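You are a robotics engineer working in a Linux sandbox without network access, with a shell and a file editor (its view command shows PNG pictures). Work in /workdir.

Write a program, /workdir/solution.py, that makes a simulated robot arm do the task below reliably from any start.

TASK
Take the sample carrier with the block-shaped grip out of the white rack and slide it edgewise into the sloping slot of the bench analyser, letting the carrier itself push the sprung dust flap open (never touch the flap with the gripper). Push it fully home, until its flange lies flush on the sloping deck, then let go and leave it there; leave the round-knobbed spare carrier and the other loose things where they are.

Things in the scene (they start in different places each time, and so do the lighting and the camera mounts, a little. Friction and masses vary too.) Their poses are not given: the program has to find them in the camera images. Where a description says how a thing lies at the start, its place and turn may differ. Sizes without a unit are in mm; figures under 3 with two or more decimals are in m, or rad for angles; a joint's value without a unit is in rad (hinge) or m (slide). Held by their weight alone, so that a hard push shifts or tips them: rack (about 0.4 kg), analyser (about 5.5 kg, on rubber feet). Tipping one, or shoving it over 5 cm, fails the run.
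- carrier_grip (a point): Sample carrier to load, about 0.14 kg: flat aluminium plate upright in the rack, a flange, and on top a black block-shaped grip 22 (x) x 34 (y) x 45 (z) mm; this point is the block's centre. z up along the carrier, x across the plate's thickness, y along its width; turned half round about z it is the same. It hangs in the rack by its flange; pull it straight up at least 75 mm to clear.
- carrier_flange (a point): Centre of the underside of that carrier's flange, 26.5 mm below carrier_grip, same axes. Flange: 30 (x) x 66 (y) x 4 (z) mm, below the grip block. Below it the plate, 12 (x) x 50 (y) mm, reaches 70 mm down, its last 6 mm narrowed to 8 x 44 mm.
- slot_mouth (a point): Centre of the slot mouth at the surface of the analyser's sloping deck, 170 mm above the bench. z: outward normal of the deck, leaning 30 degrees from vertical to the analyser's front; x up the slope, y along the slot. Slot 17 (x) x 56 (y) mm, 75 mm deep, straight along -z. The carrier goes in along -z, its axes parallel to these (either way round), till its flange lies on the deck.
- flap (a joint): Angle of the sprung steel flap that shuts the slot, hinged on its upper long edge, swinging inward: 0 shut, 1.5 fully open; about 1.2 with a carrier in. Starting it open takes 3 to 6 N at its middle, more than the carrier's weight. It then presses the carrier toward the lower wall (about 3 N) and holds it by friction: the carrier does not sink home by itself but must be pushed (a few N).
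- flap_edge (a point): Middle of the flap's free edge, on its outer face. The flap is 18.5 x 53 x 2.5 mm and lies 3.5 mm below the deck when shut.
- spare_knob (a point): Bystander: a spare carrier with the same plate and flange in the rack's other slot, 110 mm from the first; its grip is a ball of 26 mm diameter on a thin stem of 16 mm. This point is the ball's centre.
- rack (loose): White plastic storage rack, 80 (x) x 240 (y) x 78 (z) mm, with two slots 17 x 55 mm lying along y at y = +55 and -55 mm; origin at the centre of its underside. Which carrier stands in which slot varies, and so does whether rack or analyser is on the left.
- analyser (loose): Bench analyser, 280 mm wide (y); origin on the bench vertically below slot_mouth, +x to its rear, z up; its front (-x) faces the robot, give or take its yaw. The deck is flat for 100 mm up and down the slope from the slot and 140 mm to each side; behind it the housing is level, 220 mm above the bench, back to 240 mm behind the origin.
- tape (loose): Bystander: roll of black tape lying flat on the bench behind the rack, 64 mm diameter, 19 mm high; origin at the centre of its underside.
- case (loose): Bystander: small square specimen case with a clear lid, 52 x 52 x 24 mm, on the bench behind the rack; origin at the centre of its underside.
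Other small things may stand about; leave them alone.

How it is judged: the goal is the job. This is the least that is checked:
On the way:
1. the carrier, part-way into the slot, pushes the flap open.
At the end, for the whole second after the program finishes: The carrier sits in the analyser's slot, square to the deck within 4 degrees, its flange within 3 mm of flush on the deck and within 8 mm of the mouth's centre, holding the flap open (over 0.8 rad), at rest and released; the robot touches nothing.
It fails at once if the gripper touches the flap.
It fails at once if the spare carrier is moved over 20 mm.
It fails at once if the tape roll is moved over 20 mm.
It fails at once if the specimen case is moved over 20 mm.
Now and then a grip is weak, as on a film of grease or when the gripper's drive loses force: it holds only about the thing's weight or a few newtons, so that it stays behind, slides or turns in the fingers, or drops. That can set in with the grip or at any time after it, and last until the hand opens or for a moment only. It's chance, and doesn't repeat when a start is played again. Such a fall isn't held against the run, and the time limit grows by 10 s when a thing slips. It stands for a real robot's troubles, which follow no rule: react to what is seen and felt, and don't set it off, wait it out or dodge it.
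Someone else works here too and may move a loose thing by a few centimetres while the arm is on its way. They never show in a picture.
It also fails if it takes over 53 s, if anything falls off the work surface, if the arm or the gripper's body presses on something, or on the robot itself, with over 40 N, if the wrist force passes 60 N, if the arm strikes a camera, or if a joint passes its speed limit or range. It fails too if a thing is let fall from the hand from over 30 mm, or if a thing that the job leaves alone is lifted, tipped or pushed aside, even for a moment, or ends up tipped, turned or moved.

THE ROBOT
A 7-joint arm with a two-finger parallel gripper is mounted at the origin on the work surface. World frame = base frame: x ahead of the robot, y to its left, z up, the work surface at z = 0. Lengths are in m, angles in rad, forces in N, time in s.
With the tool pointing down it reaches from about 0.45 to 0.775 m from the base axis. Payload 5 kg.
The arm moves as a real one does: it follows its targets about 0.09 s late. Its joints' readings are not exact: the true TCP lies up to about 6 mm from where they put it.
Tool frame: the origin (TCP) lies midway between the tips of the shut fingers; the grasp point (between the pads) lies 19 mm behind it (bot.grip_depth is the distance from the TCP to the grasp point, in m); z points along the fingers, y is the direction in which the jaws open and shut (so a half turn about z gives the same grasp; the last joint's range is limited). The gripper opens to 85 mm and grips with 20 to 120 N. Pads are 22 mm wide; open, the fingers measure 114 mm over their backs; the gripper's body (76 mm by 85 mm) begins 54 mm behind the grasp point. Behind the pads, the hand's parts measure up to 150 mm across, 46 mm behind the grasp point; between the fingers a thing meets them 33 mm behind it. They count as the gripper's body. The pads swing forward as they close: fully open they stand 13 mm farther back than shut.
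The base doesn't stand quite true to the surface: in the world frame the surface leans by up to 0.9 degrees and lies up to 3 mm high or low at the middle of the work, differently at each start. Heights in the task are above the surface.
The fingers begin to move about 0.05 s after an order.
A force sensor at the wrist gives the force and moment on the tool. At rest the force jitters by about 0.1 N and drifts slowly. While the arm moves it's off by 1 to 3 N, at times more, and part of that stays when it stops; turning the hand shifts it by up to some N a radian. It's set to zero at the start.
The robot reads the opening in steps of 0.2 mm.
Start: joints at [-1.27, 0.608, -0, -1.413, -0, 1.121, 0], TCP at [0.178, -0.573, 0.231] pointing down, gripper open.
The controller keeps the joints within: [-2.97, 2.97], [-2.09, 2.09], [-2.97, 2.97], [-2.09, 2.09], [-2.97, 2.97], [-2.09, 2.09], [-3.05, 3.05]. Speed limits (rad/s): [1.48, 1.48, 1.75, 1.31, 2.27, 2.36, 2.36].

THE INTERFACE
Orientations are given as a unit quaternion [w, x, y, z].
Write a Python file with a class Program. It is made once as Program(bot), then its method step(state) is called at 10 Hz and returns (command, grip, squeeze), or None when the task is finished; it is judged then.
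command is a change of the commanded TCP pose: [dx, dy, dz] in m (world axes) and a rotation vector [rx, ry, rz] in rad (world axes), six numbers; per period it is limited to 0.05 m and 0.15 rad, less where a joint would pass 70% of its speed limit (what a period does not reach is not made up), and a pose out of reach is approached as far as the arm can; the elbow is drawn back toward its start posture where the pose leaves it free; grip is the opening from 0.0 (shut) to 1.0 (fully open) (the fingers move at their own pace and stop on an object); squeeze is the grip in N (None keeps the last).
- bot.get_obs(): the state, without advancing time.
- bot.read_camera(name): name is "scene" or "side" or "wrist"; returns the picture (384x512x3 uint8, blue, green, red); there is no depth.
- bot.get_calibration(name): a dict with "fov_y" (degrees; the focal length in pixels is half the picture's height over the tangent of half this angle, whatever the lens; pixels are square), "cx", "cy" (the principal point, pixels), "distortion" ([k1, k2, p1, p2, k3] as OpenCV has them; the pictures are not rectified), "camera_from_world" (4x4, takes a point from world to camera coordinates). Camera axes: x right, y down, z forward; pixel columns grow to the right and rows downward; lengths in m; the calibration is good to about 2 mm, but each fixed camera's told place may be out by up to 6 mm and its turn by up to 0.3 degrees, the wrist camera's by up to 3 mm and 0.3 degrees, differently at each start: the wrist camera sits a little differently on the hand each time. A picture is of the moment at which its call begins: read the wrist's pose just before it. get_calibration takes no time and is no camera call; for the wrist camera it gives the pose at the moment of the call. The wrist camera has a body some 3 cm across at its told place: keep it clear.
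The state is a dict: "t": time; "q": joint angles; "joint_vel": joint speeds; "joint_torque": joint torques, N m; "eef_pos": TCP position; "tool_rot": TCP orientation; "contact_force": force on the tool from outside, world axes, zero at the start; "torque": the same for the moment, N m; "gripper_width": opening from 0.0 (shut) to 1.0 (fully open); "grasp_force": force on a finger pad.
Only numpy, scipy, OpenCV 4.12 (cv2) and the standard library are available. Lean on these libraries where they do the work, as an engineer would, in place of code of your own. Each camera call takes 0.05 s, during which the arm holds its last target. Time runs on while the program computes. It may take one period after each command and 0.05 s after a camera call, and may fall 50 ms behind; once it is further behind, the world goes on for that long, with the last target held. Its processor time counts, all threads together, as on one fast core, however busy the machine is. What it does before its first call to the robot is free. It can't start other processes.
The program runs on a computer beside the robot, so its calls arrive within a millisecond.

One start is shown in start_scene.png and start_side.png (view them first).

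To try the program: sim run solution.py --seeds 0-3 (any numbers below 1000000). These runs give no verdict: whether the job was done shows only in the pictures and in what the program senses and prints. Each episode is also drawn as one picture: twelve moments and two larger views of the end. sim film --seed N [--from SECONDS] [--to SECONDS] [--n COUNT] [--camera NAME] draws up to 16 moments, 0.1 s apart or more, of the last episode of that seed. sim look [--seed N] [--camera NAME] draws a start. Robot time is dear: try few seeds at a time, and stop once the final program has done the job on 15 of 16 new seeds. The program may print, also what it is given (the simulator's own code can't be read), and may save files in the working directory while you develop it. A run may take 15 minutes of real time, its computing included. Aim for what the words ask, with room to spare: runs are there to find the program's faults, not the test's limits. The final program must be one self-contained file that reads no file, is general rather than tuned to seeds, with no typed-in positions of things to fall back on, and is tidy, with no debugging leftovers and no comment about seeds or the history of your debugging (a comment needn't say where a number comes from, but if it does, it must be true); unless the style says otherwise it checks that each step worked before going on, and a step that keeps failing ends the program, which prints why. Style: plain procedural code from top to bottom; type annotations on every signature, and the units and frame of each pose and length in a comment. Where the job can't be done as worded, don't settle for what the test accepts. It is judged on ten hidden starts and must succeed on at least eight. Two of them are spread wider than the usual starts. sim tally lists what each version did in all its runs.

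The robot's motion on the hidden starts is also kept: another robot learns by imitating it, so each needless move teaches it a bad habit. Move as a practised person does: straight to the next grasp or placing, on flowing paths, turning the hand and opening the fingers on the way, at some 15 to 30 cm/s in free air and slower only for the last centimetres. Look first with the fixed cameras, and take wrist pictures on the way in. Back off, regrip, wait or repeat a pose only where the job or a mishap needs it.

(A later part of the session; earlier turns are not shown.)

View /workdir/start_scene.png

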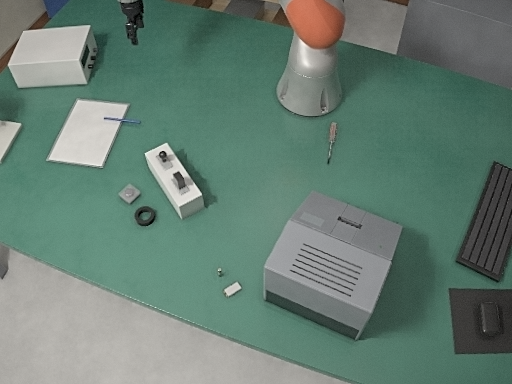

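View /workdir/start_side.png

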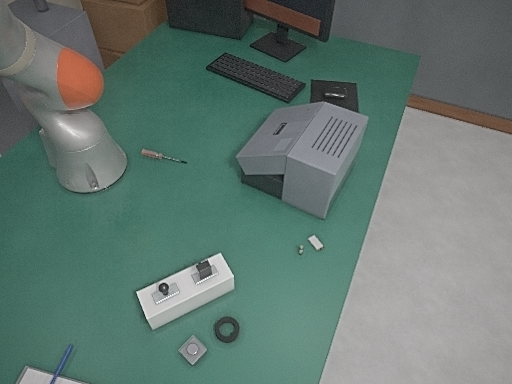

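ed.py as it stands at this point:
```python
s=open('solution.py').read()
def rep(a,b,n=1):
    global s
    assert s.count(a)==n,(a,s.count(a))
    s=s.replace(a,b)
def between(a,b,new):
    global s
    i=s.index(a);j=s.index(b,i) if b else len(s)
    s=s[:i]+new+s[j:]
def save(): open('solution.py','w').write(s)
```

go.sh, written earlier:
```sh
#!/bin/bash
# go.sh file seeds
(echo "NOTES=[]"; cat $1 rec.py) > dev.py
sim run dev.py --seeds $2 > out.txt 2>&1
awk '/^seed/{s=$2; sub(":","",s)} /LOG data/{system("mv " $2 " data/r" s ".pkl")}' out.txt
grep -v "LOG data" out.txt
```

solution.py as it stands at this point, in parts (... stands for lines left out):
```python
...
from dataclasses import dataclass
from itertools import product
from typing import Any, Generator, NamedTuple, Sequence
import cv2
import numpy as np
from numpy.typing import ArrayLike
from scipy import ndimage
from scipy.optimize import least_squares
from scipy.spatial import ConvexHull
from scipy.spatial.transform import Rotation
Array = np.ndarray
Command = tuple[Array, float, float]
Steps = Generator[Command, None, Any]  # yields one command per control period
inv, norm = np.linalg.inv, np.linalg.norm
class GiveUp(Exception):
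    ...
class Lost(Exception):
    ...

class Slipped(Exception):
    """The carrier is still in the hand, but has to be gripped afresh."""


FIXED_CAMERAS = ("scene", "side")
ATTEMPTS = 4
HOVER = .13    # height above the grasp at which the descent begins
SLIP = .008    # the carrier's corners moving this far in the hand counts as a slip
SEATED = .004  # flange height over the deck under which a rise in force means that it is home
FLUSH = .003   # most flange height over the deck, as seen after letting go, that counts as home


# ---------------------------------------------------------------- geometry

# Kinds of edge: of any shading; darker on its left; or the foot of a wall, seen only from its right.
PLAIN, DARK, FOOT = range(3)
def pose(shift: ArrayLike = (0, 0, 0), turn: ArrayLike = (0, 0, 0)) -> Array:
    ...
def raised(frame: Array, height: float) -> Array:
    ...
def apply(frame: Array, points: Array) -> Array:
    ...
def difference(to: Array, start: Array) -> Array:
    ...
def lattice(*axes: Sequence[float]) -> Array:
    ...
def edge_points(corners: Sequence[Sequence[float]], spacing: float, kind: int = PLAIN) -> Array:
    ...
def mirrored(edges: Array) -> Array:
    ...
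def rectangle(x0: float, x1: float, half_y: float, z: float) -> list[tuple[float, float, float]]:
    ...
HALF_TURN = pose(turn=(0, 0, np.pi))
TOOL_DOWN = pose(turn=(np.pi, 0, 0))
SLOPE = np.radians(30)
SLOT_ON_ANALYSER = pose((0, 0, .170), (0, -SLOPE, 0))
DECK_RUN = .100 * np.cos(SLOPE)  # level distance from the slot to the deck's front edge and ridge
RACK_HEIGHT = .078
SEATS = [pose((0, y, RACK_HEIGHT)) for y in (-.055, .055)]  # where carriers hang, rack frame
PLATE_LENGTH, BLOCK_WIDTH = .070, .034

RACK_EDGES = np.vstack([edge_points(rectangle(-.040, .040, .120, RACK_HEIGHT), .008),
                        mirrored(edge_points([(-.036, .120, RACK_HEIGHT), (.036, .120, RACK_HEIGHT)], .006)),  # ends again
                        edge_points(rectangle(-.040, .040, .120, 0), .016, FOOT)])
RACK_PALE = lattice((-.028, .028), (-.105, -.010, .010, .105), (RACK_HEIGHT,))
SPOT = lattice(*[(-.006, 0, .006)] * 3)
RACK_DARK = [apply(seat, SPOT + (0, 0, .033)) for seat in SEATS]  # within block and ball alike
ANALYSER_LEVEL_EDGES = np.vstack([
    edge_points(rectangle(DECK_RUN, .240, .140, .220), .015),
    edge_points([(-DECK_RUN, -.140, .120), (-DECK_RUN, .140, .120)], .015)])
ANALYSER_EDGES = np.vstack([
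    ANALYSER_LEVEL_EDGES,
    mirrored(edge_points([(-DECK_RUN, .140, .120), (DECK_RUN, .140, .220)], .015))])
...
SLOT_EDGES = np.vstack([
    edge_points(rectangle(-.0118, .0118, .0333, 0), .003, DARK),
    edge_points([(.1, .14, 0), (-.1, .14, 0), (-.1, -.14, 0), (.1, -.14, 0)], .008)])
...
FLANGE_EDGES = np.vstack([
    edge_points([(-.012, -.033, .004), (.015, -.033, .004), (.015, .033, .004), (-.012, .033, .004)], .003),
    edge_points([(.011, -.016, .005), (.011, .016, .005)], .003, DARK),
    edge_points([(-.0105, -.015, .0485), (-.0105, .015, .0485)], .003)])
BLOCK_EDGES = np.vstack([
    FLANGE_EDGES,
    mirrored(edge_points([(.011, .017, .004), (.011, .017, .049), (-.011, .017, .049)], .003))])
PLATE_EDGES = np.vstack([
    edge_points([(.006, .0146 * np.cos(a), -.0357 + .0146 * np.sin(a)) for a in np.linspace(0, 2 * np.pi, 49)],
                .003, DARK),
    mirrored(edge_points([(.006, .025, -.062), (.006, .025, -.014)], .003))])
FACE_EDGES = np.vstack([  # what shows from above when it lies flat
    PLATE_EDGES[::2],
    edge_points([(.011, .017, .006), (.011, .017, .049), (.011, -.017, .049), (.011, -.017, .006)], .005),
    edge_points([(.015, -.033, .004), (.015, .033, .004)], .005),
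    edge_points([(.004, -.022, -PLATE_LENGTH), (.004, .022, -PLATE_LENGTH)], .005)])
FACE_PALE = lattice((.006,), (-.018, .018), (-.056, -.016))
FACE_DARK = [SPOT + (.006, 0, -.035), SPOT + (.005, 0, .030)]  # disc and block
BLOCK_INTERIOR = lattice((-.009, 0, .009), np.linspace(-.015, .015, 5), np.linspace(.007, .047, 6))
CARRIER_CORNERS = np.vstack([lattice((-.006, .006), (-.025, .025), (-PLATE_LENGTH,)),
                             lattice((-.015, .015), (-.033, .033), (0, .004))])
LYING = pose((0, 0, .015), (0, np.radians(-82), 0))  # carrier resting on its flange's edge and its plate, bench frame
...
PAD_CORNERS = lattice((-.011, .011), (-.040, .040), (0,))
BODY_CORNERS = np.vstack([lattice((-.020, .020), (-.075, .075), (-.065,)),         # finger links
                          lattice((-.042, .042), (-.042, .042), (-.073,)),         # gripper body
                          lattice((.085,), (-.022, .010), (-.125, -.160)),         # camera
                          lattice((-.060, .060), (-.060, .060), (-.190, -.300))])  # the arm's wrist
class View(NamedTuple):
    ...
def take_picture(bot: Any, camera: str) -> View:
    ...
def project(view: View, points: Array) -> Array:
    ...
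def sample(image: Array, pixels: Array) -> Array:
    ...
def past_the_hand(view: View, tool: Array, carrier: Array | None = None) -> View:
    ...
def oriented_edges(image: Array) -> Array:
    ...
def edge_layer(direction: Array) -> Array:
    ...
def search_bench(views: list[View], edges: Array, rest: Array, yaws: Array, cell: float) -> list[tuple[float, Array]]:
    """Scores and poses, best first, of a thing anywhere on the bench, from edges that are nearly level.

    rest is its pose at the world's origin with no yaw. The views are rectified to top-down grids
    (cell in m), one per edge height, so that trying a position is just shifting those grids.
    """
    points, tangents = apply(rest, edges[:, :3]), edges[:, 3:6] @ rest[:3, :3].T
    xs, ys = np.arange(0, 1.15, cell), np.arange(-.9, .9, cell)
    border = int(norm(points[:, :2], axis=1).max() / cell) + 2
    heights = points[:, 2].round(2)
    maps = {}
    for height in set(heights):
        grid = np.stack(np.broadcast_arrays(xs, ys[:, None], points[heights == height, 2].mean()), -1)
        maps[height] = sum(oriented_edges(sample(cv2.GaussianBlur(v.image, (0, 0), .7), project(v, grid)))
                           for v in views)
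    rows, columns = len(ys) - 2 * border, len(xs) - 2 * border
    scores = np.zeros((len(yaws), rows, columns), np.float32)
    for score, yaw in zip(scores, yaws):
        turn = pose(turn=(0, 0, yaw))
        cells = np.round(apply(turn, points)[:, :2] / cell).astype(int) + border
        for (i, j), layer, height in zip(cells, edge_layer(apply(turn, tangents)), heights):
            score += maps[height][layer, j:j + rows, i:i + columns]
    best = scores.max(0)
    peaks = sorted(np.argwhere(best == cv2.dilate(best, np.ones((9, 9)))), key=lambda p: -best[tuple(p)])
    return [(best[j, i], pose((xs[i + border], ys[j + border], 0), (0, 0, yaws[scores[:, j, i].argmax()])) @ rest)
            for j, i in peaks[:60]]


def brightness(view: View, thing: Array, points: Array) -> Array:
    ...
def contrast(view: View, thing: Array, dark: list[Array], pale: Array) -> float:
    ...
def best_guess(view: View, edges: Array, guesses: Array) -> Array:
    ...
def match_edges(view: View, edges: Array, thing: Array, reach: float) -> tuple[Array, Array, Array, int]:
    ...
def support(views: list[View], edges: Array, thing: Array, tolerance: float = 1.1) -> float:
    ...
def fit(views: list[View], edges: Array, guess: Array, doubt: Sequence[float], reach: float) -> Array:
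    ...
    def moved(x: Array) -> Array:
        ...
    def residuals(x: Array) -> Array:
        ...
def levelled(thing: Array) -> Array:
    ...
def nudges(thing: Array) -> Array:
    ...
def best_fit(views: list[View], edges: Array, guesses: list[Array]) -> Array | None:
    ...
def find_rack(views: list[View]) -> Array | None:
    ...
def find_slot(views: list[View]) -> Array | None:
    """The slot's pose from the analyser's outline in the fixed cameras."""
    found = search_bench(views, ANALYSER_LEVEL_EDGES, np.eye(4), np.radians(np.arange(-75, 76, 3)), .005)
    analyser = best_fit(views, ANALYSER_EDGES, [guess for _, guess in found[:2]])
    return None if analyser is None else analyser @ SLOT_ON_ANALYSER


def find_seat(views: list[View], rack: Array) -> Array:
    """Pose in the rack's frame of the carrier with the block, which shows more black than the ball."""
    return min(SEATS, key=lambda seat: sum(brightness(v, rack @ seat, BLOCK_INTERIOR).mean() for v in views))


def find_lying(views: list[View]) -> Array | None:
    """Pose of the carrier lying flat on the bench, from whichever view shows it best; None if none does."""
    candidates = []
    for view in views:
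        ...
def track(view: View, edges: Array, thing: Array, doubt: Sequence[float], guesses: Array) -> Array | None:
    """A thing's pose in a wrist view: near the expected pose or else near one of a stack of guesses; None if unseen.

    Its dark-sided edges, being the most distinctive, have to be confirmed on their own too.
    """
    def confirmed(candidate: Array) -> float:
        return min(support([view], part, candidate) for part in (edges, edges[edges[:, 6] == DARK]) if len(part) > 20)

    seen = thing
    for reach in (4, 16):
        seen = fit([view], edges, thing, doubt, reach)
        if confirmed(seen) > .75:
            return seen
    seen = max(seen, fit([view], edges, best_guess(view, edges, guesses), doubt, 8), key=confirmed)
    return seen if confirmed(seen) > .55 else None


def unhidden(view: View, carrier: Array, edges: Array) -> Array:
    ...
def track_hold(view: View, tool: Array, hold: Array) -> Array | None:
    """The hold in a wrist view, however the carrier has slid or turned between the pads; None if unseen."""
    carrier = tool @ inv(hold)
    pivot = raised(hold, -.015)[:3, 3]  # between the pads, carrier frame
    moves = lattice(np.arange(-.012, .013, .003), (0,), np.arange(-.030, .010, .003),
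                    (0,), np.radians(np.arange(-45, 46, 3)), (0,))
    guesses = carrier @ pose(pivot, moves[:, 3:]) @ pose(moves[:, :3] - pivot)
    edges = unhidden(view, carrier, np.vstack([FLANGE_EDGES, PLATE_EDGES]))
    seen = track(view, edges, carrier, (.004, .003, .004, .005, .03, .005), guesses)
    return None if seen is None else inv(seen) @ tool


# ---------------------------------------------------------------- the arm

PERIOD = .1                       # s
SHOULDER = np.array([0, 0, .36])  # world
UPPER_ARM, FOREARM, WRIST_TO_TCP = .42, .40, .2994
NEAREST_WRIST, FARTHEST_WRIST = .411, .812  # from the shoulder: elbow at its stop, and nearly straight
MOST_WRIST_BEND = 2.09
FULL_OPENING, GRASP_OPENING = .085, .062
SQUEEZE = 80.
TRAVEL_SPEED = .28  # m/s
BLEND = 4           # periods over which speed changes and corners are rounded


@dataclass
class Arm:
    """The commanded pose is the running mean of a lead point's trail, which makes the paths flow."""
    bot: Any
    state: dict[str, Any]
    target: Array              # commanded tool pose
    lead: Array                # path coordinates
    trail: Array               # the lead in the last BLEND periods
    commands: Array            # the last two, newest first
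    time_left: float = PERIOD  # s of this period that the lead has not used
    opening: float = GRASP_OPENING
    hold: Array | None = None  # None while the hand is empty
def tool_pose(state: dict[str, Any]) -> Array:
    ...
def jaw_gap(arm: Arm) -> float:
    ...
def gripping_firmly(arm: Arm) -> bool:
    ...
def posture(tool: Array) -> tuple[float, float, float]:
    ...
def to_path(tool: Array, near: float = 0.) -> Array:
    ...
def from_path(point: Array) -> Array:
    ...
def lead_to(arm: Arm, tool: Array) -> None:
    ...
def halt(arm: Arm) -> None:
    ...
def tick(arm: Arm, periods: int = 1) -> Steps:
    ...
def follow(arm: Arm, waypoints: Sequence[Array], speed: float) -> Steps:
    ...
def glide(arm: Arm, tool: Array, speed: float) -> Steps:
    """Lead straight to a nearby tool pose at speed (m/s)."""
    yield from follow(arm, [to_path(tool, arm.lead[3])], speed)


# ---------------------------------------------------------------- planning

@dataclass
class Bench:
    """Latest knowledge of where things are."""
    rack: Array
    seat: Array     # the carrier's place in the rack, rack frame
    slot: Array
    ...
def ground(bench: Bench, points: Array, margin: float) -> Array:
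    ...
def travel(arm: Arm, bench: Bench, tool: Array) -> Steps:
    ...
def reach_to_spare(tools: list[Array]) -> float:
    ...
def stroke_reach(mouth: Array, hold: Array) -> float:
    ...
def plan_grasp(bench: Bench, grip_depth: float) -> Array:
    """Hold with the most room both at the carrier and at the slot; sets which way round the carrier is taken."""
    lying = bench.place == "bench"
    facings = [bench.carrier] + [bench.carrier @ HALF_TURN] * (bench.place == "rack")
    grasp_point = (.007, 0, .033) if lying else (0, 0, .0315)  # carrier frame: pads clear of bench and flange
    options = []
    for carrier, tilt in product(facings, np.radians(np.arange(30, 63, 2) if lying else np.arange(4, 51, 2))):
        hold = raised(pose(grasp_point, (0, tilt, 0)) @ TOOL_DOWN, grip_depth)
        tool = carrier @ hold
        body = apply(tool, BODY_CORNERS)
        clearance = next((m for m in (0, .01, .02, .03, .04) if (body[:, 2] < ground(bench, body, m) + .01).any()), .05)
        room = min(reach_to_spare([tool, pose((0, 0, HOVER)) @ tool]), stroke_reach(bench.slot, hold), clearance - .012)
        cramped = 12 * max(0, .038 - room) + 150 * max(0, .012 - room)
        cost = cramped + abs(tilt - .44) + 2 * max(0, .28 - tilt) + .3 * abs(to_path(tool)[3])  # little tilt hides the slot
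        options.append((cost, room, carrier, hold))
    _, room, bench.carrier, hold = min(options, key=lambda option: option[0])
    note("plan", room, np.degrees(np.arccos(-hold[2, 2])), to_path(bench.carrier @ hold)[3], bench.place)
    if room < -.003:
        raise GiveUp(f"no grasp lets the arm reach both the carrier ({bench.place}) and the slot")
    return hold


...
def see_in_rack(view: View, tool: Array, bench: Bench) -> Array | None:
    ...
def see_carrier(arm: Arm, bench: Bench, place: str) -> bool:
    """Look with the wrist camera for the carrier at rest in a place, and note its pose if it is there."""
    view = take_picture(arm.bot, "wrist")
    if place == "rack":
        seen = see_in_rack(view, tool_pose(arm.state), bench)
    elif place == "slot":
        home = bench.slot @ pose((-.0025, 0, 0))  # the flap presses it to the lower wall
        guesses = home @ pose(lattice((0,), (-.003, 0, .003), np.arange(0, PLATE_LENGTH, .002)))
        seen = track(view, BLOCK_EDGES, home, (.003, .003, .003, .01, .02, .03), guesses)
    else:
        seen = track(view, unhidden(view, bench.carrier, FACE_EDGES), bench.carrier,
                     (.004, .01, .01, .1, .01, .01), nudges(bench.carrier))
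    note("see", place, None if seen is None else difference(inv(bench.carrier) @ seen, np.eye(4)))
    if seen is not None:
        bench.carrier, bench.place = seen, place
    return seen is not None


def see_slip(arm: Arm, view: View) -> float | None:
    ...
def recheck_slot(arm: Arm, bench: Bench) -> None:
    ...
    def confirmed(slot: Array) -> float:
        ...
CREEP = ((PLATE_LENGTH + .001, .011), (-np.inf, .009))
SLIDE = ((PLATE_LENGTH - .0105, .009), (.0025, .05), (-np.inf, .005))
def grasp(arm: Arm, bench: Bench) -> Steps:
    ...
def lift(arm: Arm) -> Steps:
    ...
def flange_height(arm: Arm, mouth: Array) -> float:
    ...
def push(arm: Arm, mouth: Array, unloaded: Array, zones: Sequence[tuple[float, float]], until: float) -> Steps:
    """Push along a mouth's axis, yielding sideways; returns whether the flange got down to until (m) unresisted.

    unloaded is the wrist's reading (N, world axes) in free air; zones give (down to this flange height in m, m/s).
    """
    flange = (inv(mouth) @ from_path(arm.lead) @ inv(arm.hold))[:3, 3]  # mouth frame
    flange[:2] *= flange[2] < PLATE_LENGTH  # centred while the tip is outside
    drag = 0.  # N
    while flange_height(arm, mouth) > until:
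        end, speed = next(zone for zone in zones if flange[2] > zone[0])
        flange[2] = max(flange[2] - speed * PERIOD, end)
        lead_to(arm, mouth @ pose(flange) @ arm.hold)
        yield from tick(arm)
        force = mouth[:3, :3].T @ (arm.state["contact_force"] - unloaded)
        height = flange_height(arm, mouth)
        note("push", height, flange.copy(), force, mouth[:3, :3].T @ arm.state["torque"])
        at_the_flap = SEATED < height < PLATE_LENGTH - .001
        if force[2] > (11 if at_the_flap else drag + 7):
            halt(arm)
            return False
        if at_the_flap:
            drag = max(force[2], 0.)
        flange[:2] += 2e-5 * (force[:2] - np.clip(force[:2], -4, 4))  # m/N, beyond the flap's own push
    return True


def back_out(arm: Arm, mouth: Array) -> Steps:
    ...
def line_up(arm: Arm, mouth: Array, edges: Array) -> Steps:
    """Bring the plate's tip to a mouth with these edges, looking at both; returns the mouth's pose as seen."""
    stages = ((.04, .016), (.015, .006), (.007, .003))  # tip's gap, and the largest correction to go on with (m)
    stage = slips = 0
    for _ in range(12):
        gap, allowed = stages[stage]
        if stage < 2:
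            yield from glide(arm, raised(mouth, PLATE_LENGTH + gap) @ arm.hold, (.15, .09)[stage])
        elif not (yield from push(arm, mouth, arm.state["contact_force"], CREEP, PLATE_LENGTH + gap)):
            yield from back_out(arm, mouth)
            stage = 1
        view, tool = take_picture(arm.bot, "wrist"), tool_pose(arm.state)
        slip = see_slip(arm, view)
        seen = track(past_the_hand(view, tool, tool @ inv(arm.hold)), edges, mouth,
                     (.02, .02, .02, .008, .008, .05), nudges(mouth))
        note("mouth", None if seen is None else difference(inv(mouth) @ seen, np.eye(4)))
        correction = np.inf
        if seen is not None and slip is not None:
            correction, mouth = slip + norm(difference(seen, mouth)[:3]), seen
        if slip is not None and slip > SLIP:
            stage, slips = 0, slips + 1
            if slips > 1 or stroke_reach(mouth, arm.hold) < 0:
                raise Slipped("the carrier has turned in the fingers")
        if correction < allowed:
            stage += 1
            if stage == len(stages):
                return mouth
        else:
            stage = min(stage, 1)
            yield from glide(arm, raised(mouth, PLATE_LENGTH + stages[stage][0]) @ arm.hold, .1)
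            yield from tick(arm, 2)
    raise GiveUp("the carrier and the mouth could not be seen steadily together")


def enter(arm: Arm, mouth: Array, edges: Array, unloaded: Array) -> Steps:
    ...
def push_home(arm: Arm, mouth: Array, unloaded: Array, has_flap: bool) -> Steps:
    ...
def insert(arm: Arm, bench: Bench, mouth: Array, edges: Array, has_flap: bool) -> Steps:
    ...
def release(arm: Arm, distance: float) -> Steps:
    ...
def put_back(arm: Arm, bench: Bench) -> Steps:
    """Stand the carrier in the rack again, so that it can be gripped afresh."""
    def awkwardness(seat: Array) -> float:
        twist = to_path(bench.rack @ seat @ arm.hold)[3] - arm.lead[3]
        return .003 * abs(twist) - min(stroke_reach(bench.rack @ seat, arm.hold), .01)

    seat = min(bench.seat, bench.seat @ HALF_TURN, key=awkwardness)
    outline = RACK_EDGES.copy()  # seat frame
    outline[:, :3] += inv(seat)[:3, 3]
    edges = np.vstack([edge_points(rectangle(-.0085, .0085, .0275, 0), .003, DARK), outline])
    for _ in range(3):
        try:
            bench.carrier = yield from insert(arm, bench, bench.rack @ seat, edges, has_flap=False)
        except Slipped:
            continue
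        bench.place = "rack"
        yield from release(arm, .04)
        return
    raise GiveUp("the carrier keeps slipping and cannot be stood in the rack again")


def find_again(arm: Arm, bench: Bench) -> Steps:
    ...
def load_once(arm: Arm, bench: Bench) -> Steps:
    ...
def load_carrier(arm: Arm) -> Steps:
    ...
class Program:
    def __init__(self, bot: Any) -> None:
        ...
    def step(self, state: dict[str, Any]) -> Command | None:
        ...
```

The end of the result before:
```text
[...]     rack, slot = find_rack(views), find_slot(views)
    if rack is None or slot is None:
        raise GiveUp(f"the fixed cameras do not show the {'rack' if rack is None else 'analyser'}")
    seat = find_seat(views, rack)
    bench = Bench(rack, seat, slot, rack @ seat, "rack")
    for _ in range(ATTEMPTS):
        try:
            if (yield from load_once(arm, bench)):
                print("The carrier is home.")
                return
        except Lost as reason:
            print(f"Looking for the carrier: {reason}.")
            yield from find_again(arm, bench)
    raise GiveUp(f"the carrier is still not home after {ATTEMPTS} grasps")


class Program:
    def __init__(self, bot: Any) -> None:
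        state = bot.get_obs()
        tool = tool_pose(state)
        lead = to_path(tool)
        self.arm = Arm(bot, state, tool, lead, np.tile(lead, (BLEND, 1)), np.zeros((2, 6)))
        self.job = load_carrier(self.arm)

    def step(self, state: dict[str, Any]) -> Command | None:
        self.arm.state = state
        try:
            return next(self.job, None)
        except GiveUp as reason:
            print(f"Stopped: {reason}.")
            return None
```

```bash
cd /workdir; sim film --seed 111 --from 10.2 --to 11.8 --n 12 --camera wrist | cut -d' ' -f2 | xargs -I{} cp {} pics/z.png
```

View /workdir/pics/z.png

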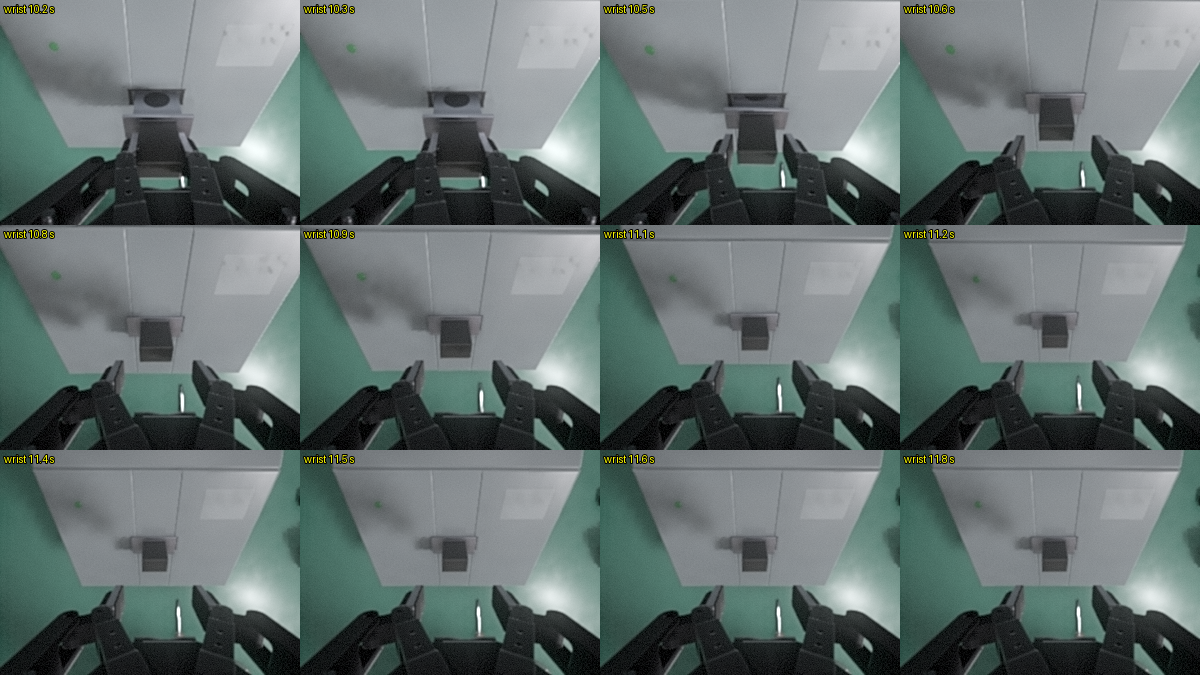

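```bash
cd /workdir; python3 - <<'E'
from ed import *
rep("xs, ys = np.arange(0, 1.15, cell), np.arange(-.9, .9, cell)","xs, ys = np.arange(-.1, 1.15, cell), np.arange(-.9, .9, cell)  # world")
between("RACK_EDGES = ","RACK_PALE","""RACK_EDGES = np.vstack([  # the short ends are listed twice, so that they weigh as much as the long sides
    edge_points(rectangle(-.040, .040, .120, RACK_HEIGHT), .008),
    mirrored(edge_points([(-.036, .120, RACK_HEIGHT), (.036, .120, RACK_HEIGHT)], .006)),
    edge_points(rectangle(-.040, .040, .120, 0), .016, FOOT)])
""")
rep("SPOT = lattice(*[(-.006, 0, .006)] * 3)","SPOT = lattice(*[(-.006, 0, .006)] * 3)  # a small cloud of points, so that one highlight does not spoil a reading")
rep("RACK_EDGES.copy()  # seat frame","RACK_EDGES.copy()  # seat frame; the outline is the same either way round")
rep("        if force[2] > (11 if at_the_flap else drag + 7):","        out_of_reach = height - flange[2] > .03\n        if force[2] > (11 if at_the_flap else drag + 7) or out_of_reach:")
rep("""HOVER = .13    # height above the grasp at which the descent begins
SLIP = .008    # the carrier's corners moving this far in the hand counts as a slip
SEATED = .004  # flange height over the deck under which a rise in force means that it is home
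FLUSH = .003   # most flange height over the deck, as seen after letting go, that counts as home""",
"""HOVER = .13    # m, world z: height above the grasp at which the descent begins
SLIP = .008    # m, tool frame: the carrier's corners moving this far counts as a slip
SEATED = .004  # m, slot z: flange height under which a rise in force means that it is home
FLUSH = .003   # m, slot z: most flange height, as seen after letting go, that counts as home""")
rep("UPPER_ARM, FOREARM, WRIST_TO_TCP = .42, .40, .2994","UPPER_ARM, FOREARM, WRIST_TO_TCP = .42, .40, .2994  # m")
rep("SHOULDER = np.array([0, 0, .36])  # world","SHOULDER = np.array([0, 0, .36])  # m, world")
rep(".812  # from the shoulder: elbow",".812  # m from the shoulder: elbow")
rep("MOST_WRIST_BEND = 2.09","MOST_WRIST_BEND = 2.09  # rad")
rep("GRASP_OPENING = .085, .062","GRASP_OPENING = .085, .062  # m between the pads")
rep("SQUEEZE = 80.","SQUEEZE = 80.       # N")
rep("""    rack: Array
    seat: Array     # the carrier's place in the rack, rack frame
    slot: Array
    carrier: Array  # where it last rested""","""    rack: Array     # world pose
    seat: Array     # pose of the carrier's place in the rack, rack frame
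    slot: Array     # world pose
    carrier: Array  # world pose where it last rested""")
rep("# commanded tool pose","# commanded tool pose, world")
rep("    opening: float = GRASP_OPENING\n","    opening: float = GRASP_OPENING  # m\n")
rep("""        cost = cramped + abs(tilt - .44) + 2 * max(0, .28 - tilt) + .3 * abs(to_path(tool)[3])  # little tilt hides the slot
""","""        poor_view = 2 * max(0, .28 - tilt)  # with little tilt the carrier hides the slot
        cost = cramped + poor_view + abs(tilt - .44) + .3 * abs(to_path(tool)[3])
""")
rep("""    else:
        seen = track(view, unhidden(view, bench.carrier, FACE_EDGES)""","""    else:
        seen = track(view, unhidden(view, bench.carrier, FACE_EDGES)""")
rep("    seen = thing\n    for reach","    for reach")
rep("PLATE_LENGTH + gap) @ arm.hold, (.15, .09)[stage])","PLATE_LENGTH + gap) @ arm.hold, .15 if stage == 0 else .09)")
save()
E
cp solution.py work.py; cp work.py d6.py; cat >> d6.py <<'E'
_lo,_k=load_once,[]
def load_once(a,b):
    r=yield from _lo(a,b);_k.append(1)
    return r and len(_k)>1
E
./go.sh d6.py 112 | grep -vE "hold|mouth"; grep -vE '^\s+note\(' work.py > solution.py; awk 'length>120{print FILENAME": "FNR}' solution.py; grep -n "note" solution.py; sed -n '/^def match_edges/,/^def see_carrier/p' solution.py
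```

```text
seed 112: ran (16.17 s, 0.23 s of it while the program computed)
  peaks (forces smoothed over 0.04 s; joint_speed as a share of its limit): {'wrist_N': 17.18, 'joint_speed': 0.39}
  printed:
    0.00 plan 0.038 26.0 0.2791 rack
    2.42 see rack [-1.5 -0.1  5.4  0.  -0.  -0. ]
    2.67 see rack [-0.7  1.3 -2.9 -0.  -0.  -0.4]
    3.02 see rack [-1.  -0.2 -2.3 -0.1  0.1 -0.2]
    9.38 outline 1.0
    12.32 see slot [ 30.7 350.5  92.1  -3.7 -29.8 -15.2]
    12.32 final [-2.1  0.   1.1  0.5  0.4 -0.3]
    12.32 plan 0.038 26.0 -0.6662 slot
    12.32 see slot [ 2.5  0.2  0.6  0.  -1.5  0. ]
    12.62 see slot [-4.2 -0.4 -1.9 -0.1  1.9  0.3]
    14.68 see slot [ 0.2 -2.5  0.5 -0.  -0.3  0.6]
    14.68 final [-3.5 -2.7  0.2  0.4  0.5  0.6]
    The carrier is home.
seed 112 drawn, picture: /workdir/pics/film_103_112.png
1 run
635:    """Look with the wrist camera for the carrier at rest in a place, and note its pose if it is there."""
def match_edges(view: View, edges: Array, thing: Array, reach: float) -> tuple[Array, Array, Array, int]:
    """Look up to reach pixels across each edge in view for the picture's edge.

    Returns the matched points (m, thing's frame), their normals and matches (pixels), and how many were in view.
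    """
    pixels = project(view, apply(thing, edges[:, :3]))
    along = project(view, apply(thing, edges[:, :3] + .001 * edges[:, 3:6])) - pixels
    along /= norm(along, axis=1, keepdims=True) + 1e-9
    across = along[:, ::-1] * (-1, 1)
    offsets = np.arange(-reach - 1, reach + 1.01, .25)
    scan = pixels[:, None] + across[:, None] * offsets[:, None]
    profile = sum(sample(view.image, scan + along[:, None] * k) for k in (-1.5, -.5, .5, 1.5))
    slope = ndimage.gaussian_filter1d(profile, 2.5, axis=1, order=1, mode="nearest")  # grey levels per pixel
    strength = np.where(edges[:, 6:] == DARK, slope.sum(2) / np.sqrt(3), norm(slope, axis=2))
    strength *= strength == ndimage.maximum_filter1d(strength, 3, axis=1)
    strength[:, [0, -1]] = 0
    peak = (strength * np.exp(-.5 * (offsets / reach) ** 2)).argmax(1)
    in_view = ((pixels > 2) & (pixels < np.array(view.hidden.shape[::-1]) - 3)).all(1)
    in_view &= sample(view.hidden, pixels[None])[0] == 0
    to_camera = inv(view.from_world @ thing)[:3, 3] - edges[:, :3]
    in_view &= (edges[:, 6] != FOOT) | (np.cross(edges[:, 3:6], to_camera)[:, 2] < 0)
    index = np.arange(len(edges))
    found = in_view & (strength[index, peak] > 4)
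    return edges[found, :3], across[found], scan[index, peak][found], int(in_view.sum())


def support(views: list[View], edges: Array, thing: Array, tolerance: float = 1.1) -> float:
    """Share (0 to 1) of the edges in view that the pictures confirm at this pose, within tolerance (pixels)."""
    confirmed = in_view = 0
    for view in views:
        points, normals, matches, count = match_edges(view, edges, thing, np.ceil(tolerance))
        confirmed += (abs(((project(view, apply(thing, points)) - matches) * normals).sum(1)) < tolerance).sum()
        in_view += count
    return confirmed / max(in_view, .4 * len(edges) * len(views))


def fit(views: list[View], edges: Array, guess: Array, doubt: Sequence[float], reach: float) -> Array:
    """Pose that lays the edges on the pictures, searching from reach pixels inward.

    doubt is the guess's uncertainty along (m) and about (rad) the thing's own x, y and z axes.
    """
    def moved(x: Array) -> Array:
        return guess @ pose(x[:3] * doubt[:3], x[3:] * doubt[3:])

    def residuals(x: Array) -> Array:
        thing, scale = moved(x), max(.6, reach / 4)
        gaps = np.concatenate([((project(view, apply(thing, points)) - matches) * normals).sum(1)
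                               for view, (points, normals, matches, _) in zip(views, matched)])
        return np.r_[np.sign(gaps) * scale * np.sqrt(np.log1p((gaps / scale) ** 2)), x]  # Cauchy loss, prior

    x = np.zeros(6)
    while reach >= 2:
        matched = [match_edges(view, edges, moved(x), reach) for view in views]
        x = least_squares(residuals, x, method="lm", xtol=1e-3, ftol=1e-3, max_nfev=40).x
        reach /= 2
    return moved(x)


def levelled(thing: Array) -> Array:
    """The pose of a standing thing with only its yaw kept."""
    return pose(thing[:3, 3], (0, 0, np.arctan2(thing[1, 0], thing[0, 0])))


def nudges(thing: Array) -> Array:
    """Stack of poses to which someone may have pushed or turned a thing on the bench."""
    shifts = np.arange(-.064, .065, .008)
    moves = lattice(shifts, shifts, (0,), (0,), (0,), np.radians(np.arange(-16, 17, 4)))
    return pose(thing[:3, 3] + moves[:, :3], moves[:, 3:]) @ pose(-thing[:3, 3]) @ thing


def best_fit(views: list[View], edges: Array, guesses: list[Array]) -> Array | None:
    """The best supported of the fits to the fixed cameras' views from these guesses; None if none is credible."""
    fits = [fit(views, edges, guess, (.02, .02, .001, .003, .003, .1), 4) for guess in guesses]
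    thing = max(fits, key=lambda candidate: support(views, edges, candidate))
    return thing if support(views, edges, thing) > .35 else None


def find_rack(views: list[View]) -> Array | None:
    """The rack's pose from the fixed cameras: a pale oblong with two black grips on it."""
    found = search_bench(views, RACK_EDGES, np.eye(4), np.radians(np.arange(-90, 90, 4)), .005)
    _, guess = max(found, key=lambda f: f[0] * sum(contrast(v, f[1], RACK_DARK, RACK_PALE) for v in views))
    return best_fit(views, RACK_EDGES, [guess])


def find_slot(views: list[View]) -> Array | None:
    """The slot's pose from the analyser's outline in the fixed cameras."""
    found = search_bench(views, ANALYSER_LEVEL_EDGES, np.eye(4), np.radians(np.arange(-75, 76, 3)), .005)
    analyser = best_fit(views, ANALYSER_EDGES, [guess for _, guess in found[:2]])
    return None if analyser is None else analyser @ SLOT_ON_ANALYSER


def find_seat(views: list[View], rack: Array) -> Array:
    """Pose in the rack's frame of the carrier with the block, which shows more black than the ball."""
    return min(SEATS, key=lambda seat: sum(brightness(v, rack @ seat, BLOCK_INTERIOR).mean() for v in views))


def find_lying(views: list[View]) -> Array | None:
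    """Pose of the carrier lying flat on the bench, from whichever view shows it best; None if none does."""
    candidates = []
    for view in views:
        found = search_bench([view], FACE_EDGES, LYING, np.radians(np.arange(0, 360, 8)), .003)
        _, guess = max(found, key=lambda f: f[0] * contrast(view, f[1], FACE_DARK, FACE_PALE))
        carrier = fit([view], FACE_EDGES, guess, (.002, .01, .01, .1, .01, .01), 4)
        if contrast(view, carrier, FACE_DARK, FACE_PALE) > .25:
            candidates.append((support([view], FACE_EDGES, carrier), carrier))
    share, carrier = max(candidates, key=lambda candidate: candidate[0], default=(0., None))
    return carrier if share > .8 else None


def track(view: View, edges: Array, thing: Array, doubt: Sequence[float], guesses: Array) -> Array | None:
    """A thing's pose in a wrist view: near the expected pose or else near one of a stack of guesses; None if unseen.

    Its dark-sided edges, being the most distinctive, have to be confirmed on their own too.
    """
    def confirmed(candidate: Array) -> float:
        return min(support([view], part, candidate) for part in (edges, edges[edges[:, 6] == DARK]) if len(part) > 20)

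    for reach in (4, 16):
        seen = fit([view], edges, thing, doubt, reach)
        if confirmed(seen) > .75:
            return seen
    seen = max(seen, fit([view], edges, best_guess(view, edges, guesses), doubt, 8), key=confirmed)
    return seen if confirmed(seen) > .55 else None


def unhidden(view: View, carrier: Array, edges: Array) -> Array:
    """The carrier's edges, less those on the plate that the flange hides from the camera."""
    camera = inv(view.from_world @ carrier)[:3, 3]  # carrier frame
    x, z = edges[:, 0], edges[:, 2]
    return edges[(z >= 0) | ((x - .017) * max(camera[2], 0) > (camera[0] - .017) * z)]


def track_hold(view: View, tool: Array, hold: Array) -> Array | None:
    """The hold in a wrist view, however the carrier has slid or turned between the pads; None if unseen."""
    carrier = tool @ inv(hold)
    pivot = raised(hold, -.015)[:3, 3]  # between the pads, carrier frame
    moves = lattice(np.arange(-.012, .013, .003), (0,), np.arange(-.030, .010, .003),
                    (0,), np.radians(np.arange(-45, 46, 3)), (0,))
    guesses = carrier @ pose(pivot, moves[:, 3:]) @ pose(moves[:, :3] - pivot)
    edges = unhidden(view, carrier, np.vstack([FLANGE_EDGES, PLATE_EDGES]))
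    seen = track(view, edges, carrier, (.004, .003, .004, .005, .03, .005), guesses)
    return None if seen is None else inv(seen) @ tool


# ---------------------------------------------------------------- the arm

PERIOD = .1                       # s
SHOULDER = np.array([0, 0, .36])  # m, world
UPPER_ARM, FOREARM, WRIST_TO_TCP = .42, .40, .2994  # m
NEAREST_WRIST, FARTHEST_WRIST = .411, .812  # m from the shoulder: elbow at its stop, and nearly straight
MOST_WRIST_BEND = 2.09  # rad
FULL_OPENING, GRASP_OPENING = .085, .062  # m between the pads
SQUEEZE = 80.       # N
TRAVEL_SPEED = .28  # m/s
BLEND = 4           # periods over which speed changes and corners are rounded


@dataclass
class Arm:
    """The commanded pose is the running mean of a lead point's trail, which makes the paths flow."""
    bot: Any
    state: dict[str, Any]
    target: Array              # commanded tool pose, world
    lead: Array                # path coordinates
    trail: Array               # the lead in the last BLEND periods
    commands: Array            # the last two, newest first
    time_left: float = PERIOD  # s of this period that the lead has not used
    opening: float = GRASP_OPENING  # m
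    hold: Array | None = None  # None while the hand is empty


def tool_pose(state: dict[str, Any]) -> Array:
    return pose(state["eef_pos"], Rotation.from_quat(state["tool_rot"], scalar_first=True).as_rotvec())


def jaw_gap(arm: Arm) -> float:
    """Distance between the pads (m)."""
    return arm.state["gripper_width"] * FULL_OPENING


def gripping_firmly(arm: Arm) -> bool:
    return arm.state["grasp_force"] > SQUEEZE / 2


def posture(tool: Array) -> tuple[float, float, float]:
    """Shoulder-to-wrist distance (m) and the elbow's and wrist's bends (rad) at a tool pose, elbow up."""
    wrist = tool[:3, 3] - WRIST_TO_TCP * tool[:3, 2] - SHOULDER
    span, bearing = norm(wrist), np.arctan2(wrist[1], wrist[0])
    bend = np.arccos(np.clip((span ** 2 - UPPER_ARM ** 2 - FOREARM ** 2) / (2 * UPPER_ARM * FOREARM), -1, 1))
    slant = np.arccos(wrist[2] / span) + np.arctan2(UPPER_ARM * np.sin(bend), FOREARM + UPPER_ARM * np.cos(bend))
    forearm = Rotation.from_euler("ZY", (bearing, slant)).apply((0, 0, 1))
    return span, bend, np.arccos(np.clip(forearm @ tool[:3, 2], -1, 1))


def to_path(tool: Array, near: float = 0.) -> Array:
    """Path coordinates of a tool pose: radius (m), bearing, height (m), twist from the bearing, pitch, roll (rad).

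    The twist is taken within half a turn of near. Straight lines in these coordinates swing round
    the base, and with near at zero they keep the last joint within its range.
    """
    bearing = np.arctan2(tool[1, 3], tool[0, 3])
    angles = Rotation.from_matrix((pose(turn=(0, 0, -bearing)) @ tool @ TOOL_DOWN)[:3, :3]).as_euler("ZYX")
    angles[0] = np.unwrap([near, angles[0]])[1]
    return np.array([np.hypot(*tool[:2, 3]), bearing, tool[2, 3], *angles])


def from_path(point: Array) -> Array:
    """Tool pose of path coordinates."""
    turn = Rotation.from_euler("ZYX", point[3:]).as_rotvec()
    return pose(turn=(0, 0, point[1])) @ pose((point[0], 0, point[2]), turn) @ TOOL_DOWN


def lead_to(arm: Arm, tool: Array) -> None:
    """Put the lead at a nearby tool pose."""
    arm.lead = to_path(tool, arm.lead[3])


def halt(arm: Arm) -> None:
    """Drop the rest of the path and stay where the tool is now."""
    lead_to(arm, tool_pose(arm.state))
    arm.trail[:] = arm.lead


def tick(arm: Arm, periods: int = 1) -> Steps:
    """Let control periods pass while the arm follows the lead."""
    for _ in range(periods):
        arm.trail, arm.time_left = np.vstack([arm.trail[1:], arm.lead]), PERIOD
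        wanted = from_path(arm.trail.mean(0))
        arm.commands = np.array([difference(wanted, arm.target), arm.commands[0]])
        yield arm.commands[0], arm.opening / FULL_OPENING, SQUEEZE
        # What neither the arm's measured lag nor contact explains, the controller has cut from the command.
        cut = difference(tool_pose(arm.state), wanted) + np.array([.715, .055]) @ arm.commands
        for part, give in ((slice(0, 3), 1e-4), (slice(3, 6), 1e-3)):  # m/N, rad/N
            tolerance = .1 * norm(arm.commands[:, part]) + give * norm(arm.state["contact_force"])
            cut[part] *= max(0, 1 - tolerance / (norm(cut[part]) + 1e-9))
        arm.target = pose(wanted[:3, 3] + cut[:3], cut[3:]) @ pose(-wanted[:3, 3]) @ wanted
        if arm.hold is not None and jaw_gap(arm) < BLOCK_WIDTH - .008:
            raise Lost("the carrier left the fingers")


def follow(arm: Arm, waypoints: Sequence[Array], speed: float) -> Steps:
    """Lead through free air along path coordinates at speed (m/s); the arm is still under way on return."""
    for goal in waypoints:
        while True:
            way = goal - arm.lead
            duration = max(norm(way[:3] * (1, arm.lead[0], 1)) / speed, abs(way[3]) / 1.2, norm(way[4:]) / .6, 1e-6)
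            bends = [posture(from_path(arm.lead + way * share))[1] for share in (0, min(1, PERIOD / duration))]
            duration *= np.clip(abs(bends[1] - bends[0]) / min(duration, PERIOD) / .8, 1, 4)  # elbow under 0.8 rad/s
            if duration <= arm.time_left:
                arm.lead, arm.time_left = goal, arm.time_left - duration
                break
            arm.lead = arm.lead + way * arm.time_left / duration
            yield from tick(arm)
            if norm(arm.state["contact_force"]) > 25:
                halt(arm)
                yield from tick(arm)
                raise GiveUp("the hand met something in what should be free air")


def glide(arm: Arm, tool: Array, speed: float) -> Steps:
    """Lead straight to a nearby tool pose at speed (m/s)."""
    yield from follow(arm, [to_path(tool, arm.lead[3])], speed)


# ---------------------------------------------------------------- planning

@dataclass
class Bench:
    """Latest knowledge of where things are."""
    rack: Array     # world pose
    seat: Array     # pose of the carrier's place in the rack, rack frame
    slot: Array     # world pose
    carrier: Array  # world pose where it last rested
    place: str      # what it last rested in or on: "rack", "slot" or "bench"


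def ground(bench: Bench, points: Array, margin: float) -> Array:
    """World height (m) of what stands under world points, with each thing widened by margin (m)."""
    analyser = bench.slot @ inv(SLOT_ON_ANALYSER)
    x, y, _ = apply(inv(analyser), points).T
    over = (abs(y) < .140 + margin) & (x > -DECK_RUN - margin) & (x < .240 + margin)
    height = over * (analyser[2, 3] + np.minimum(.220, .170 + (x + margin) * np.tan(SLOPE)))
    x, y, _ = apply(inv(bench.rack), points).T
    height = np.maximum(height, RACK_HEIGHT * ((abs(x) < .040 + margin) & (abs(y) < .120 + margin)))
    return np.maximum(height, .125 * (np.hypot(x, y + bench.seat[1, 3]) < .013 + margin))  # the spare's ball


def travel(arm: Arm, bench: Bench, tool: Array) -> Steps:
    """Lead to a tool pose by the lowest arch that keeps the hand and its load clear of everything."""
    corners = np.vstack([PAD_CORNERS, BODY_CORNERS])
    if arm.hold is not None:
        corners = np.vstack([corners, apply(inv(arm.hold), CARRIER_CORNERS)])
    path = np.linspace(arm.lead, to_path(tool), 25)
    rise = np.zeros(len(path))  # m above the straight path
    for i in range(1, len(path) - 1):
        points = apply(from_path(path[i]), corners)
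        rise[i] = max(0, (ground(bench, points, .05) + .035 - points[:, 2]).max())
    path[:, 2] += rise
    profile = np.vstack([np.c_[np.arange(len(path)), rise], (len(path) / 2, -1)])
    yield from follow(arm, path[sorted(ConvexHull(profile).vertices)[1:-1]], TRAVEL_SPEED)


def reach_to_spare(tools: list[Array]) -> float:
    """How far (m) the worst of the tool poses is from the arm's limits; 1 rad of wrist bend counts as 0.1 m."""
    return min(min(span - NEAREST_WRIST, FARTHEST_WRIST - span, .1 * (MOST_WRIST_BEND - wrist_bend))
               for span, _, wrist_bend in map(posture, tools))


def stroke_reach(mouth: Array, hold: Array) -> float:
    """Reach to spare (m) over the whole stroke into a mouth."""
    return reach_to_spare([raised(mouth, height) @ hold for height in (0, .05, .10)])


def plan_grasp(bench: Bench, grip_depth: float) -> Array:
    """Hold with the most room both at the carrier and at the slot; sets which way round the carrier is taken."""
    lying = bench.place == "bench"
    facings = [bench.carrier] + [bench.carrier @ HALF_TURN] * (bench.place == "rack")
    grasp_point = (.007, 0, .033) if lying else (0, 0, .0315)  # carrier frame: pads clear of bench and flange
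    options = []
    for carrier, tilt in product(facings, np.radians(np.arange(30, 63, 2) if lying else np.arange(4, 51, 2))):
        hold = raised(pose(grasp_point, (0, tilt, 0)) @ TOOL_DOWN, grip_depth)
        tool = carrier @ hold
        body = apply(tool, BODY_CORNERS)
        clearance = next((m for m in (0, .01, .02, .03, .04) if (body[:, 2] < ground(bench, body, m) + .01).any()), .05)
        room = min(reach_to_spare([tool, pose((0, 0, HOVER)) @ tool]), stroke_reach(bench.slot, hold), clearance - .012)
        cramped = 12 * max(0, .038 - room) + 150 * max(0, .012 - room)
        poor_view = 2 * max(0, .28 - tilt)  # with little tilt the carrier hides the slot
        cost = cramped + poor_view + abs(tilt - .44) + .3 * abs(to_path(tool)[3])
        options.append((cost, room, carrier, hold))
    _, room, bench.carrier, hold = min(options, key=lambda option: option[0])
    if room < -.003:
        raise GiveUp(f"no grasp lets the arm reach both the carrier ({bench.place}) and the slot")
    return hold


# ---------------------------------------------------------------- looking

def see_in_rack(view: View, tool: Array, bench: Bench) -> Array | None:
    """Pose of the carrier standing in the rack, +x toward the camera, or None; brings the rack up to date."""
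    rack = track(past_the_hand(view, tool), RACK_EDGES, levelled(bench.rack),
                 (.02, .02, .005, .003, .003, .1), nudges(bench.rack))
    if rack is None or contrast(view, rack, RACK_DARK, RACK_PALE) < .15:
        return None
    facing = np.eye(4) if rack[:3, 0] @ tool[:3, 0] > 0 else HALF_TURN
    fits = [fit([view], BLOCK_EDGES, rack @ seat @ facing, (.002, .002, .001, .003, .003, .03), 4) for seat in SEATS]
    shares = [support([view], BLOCK_EDGES, carrier) for carrier in fits]
    best = np.argmax([share + .1 * (seat is bench.seat) for share, seat in zip(shares, SEATS)])
    if shares[best] < .55:
        return None
    bench.rack, bench.seat = rack, SEATS[best]
    return fits[best]


def see_carrier(arm: Arm, bench: Bench, place: str) -> bool:
```

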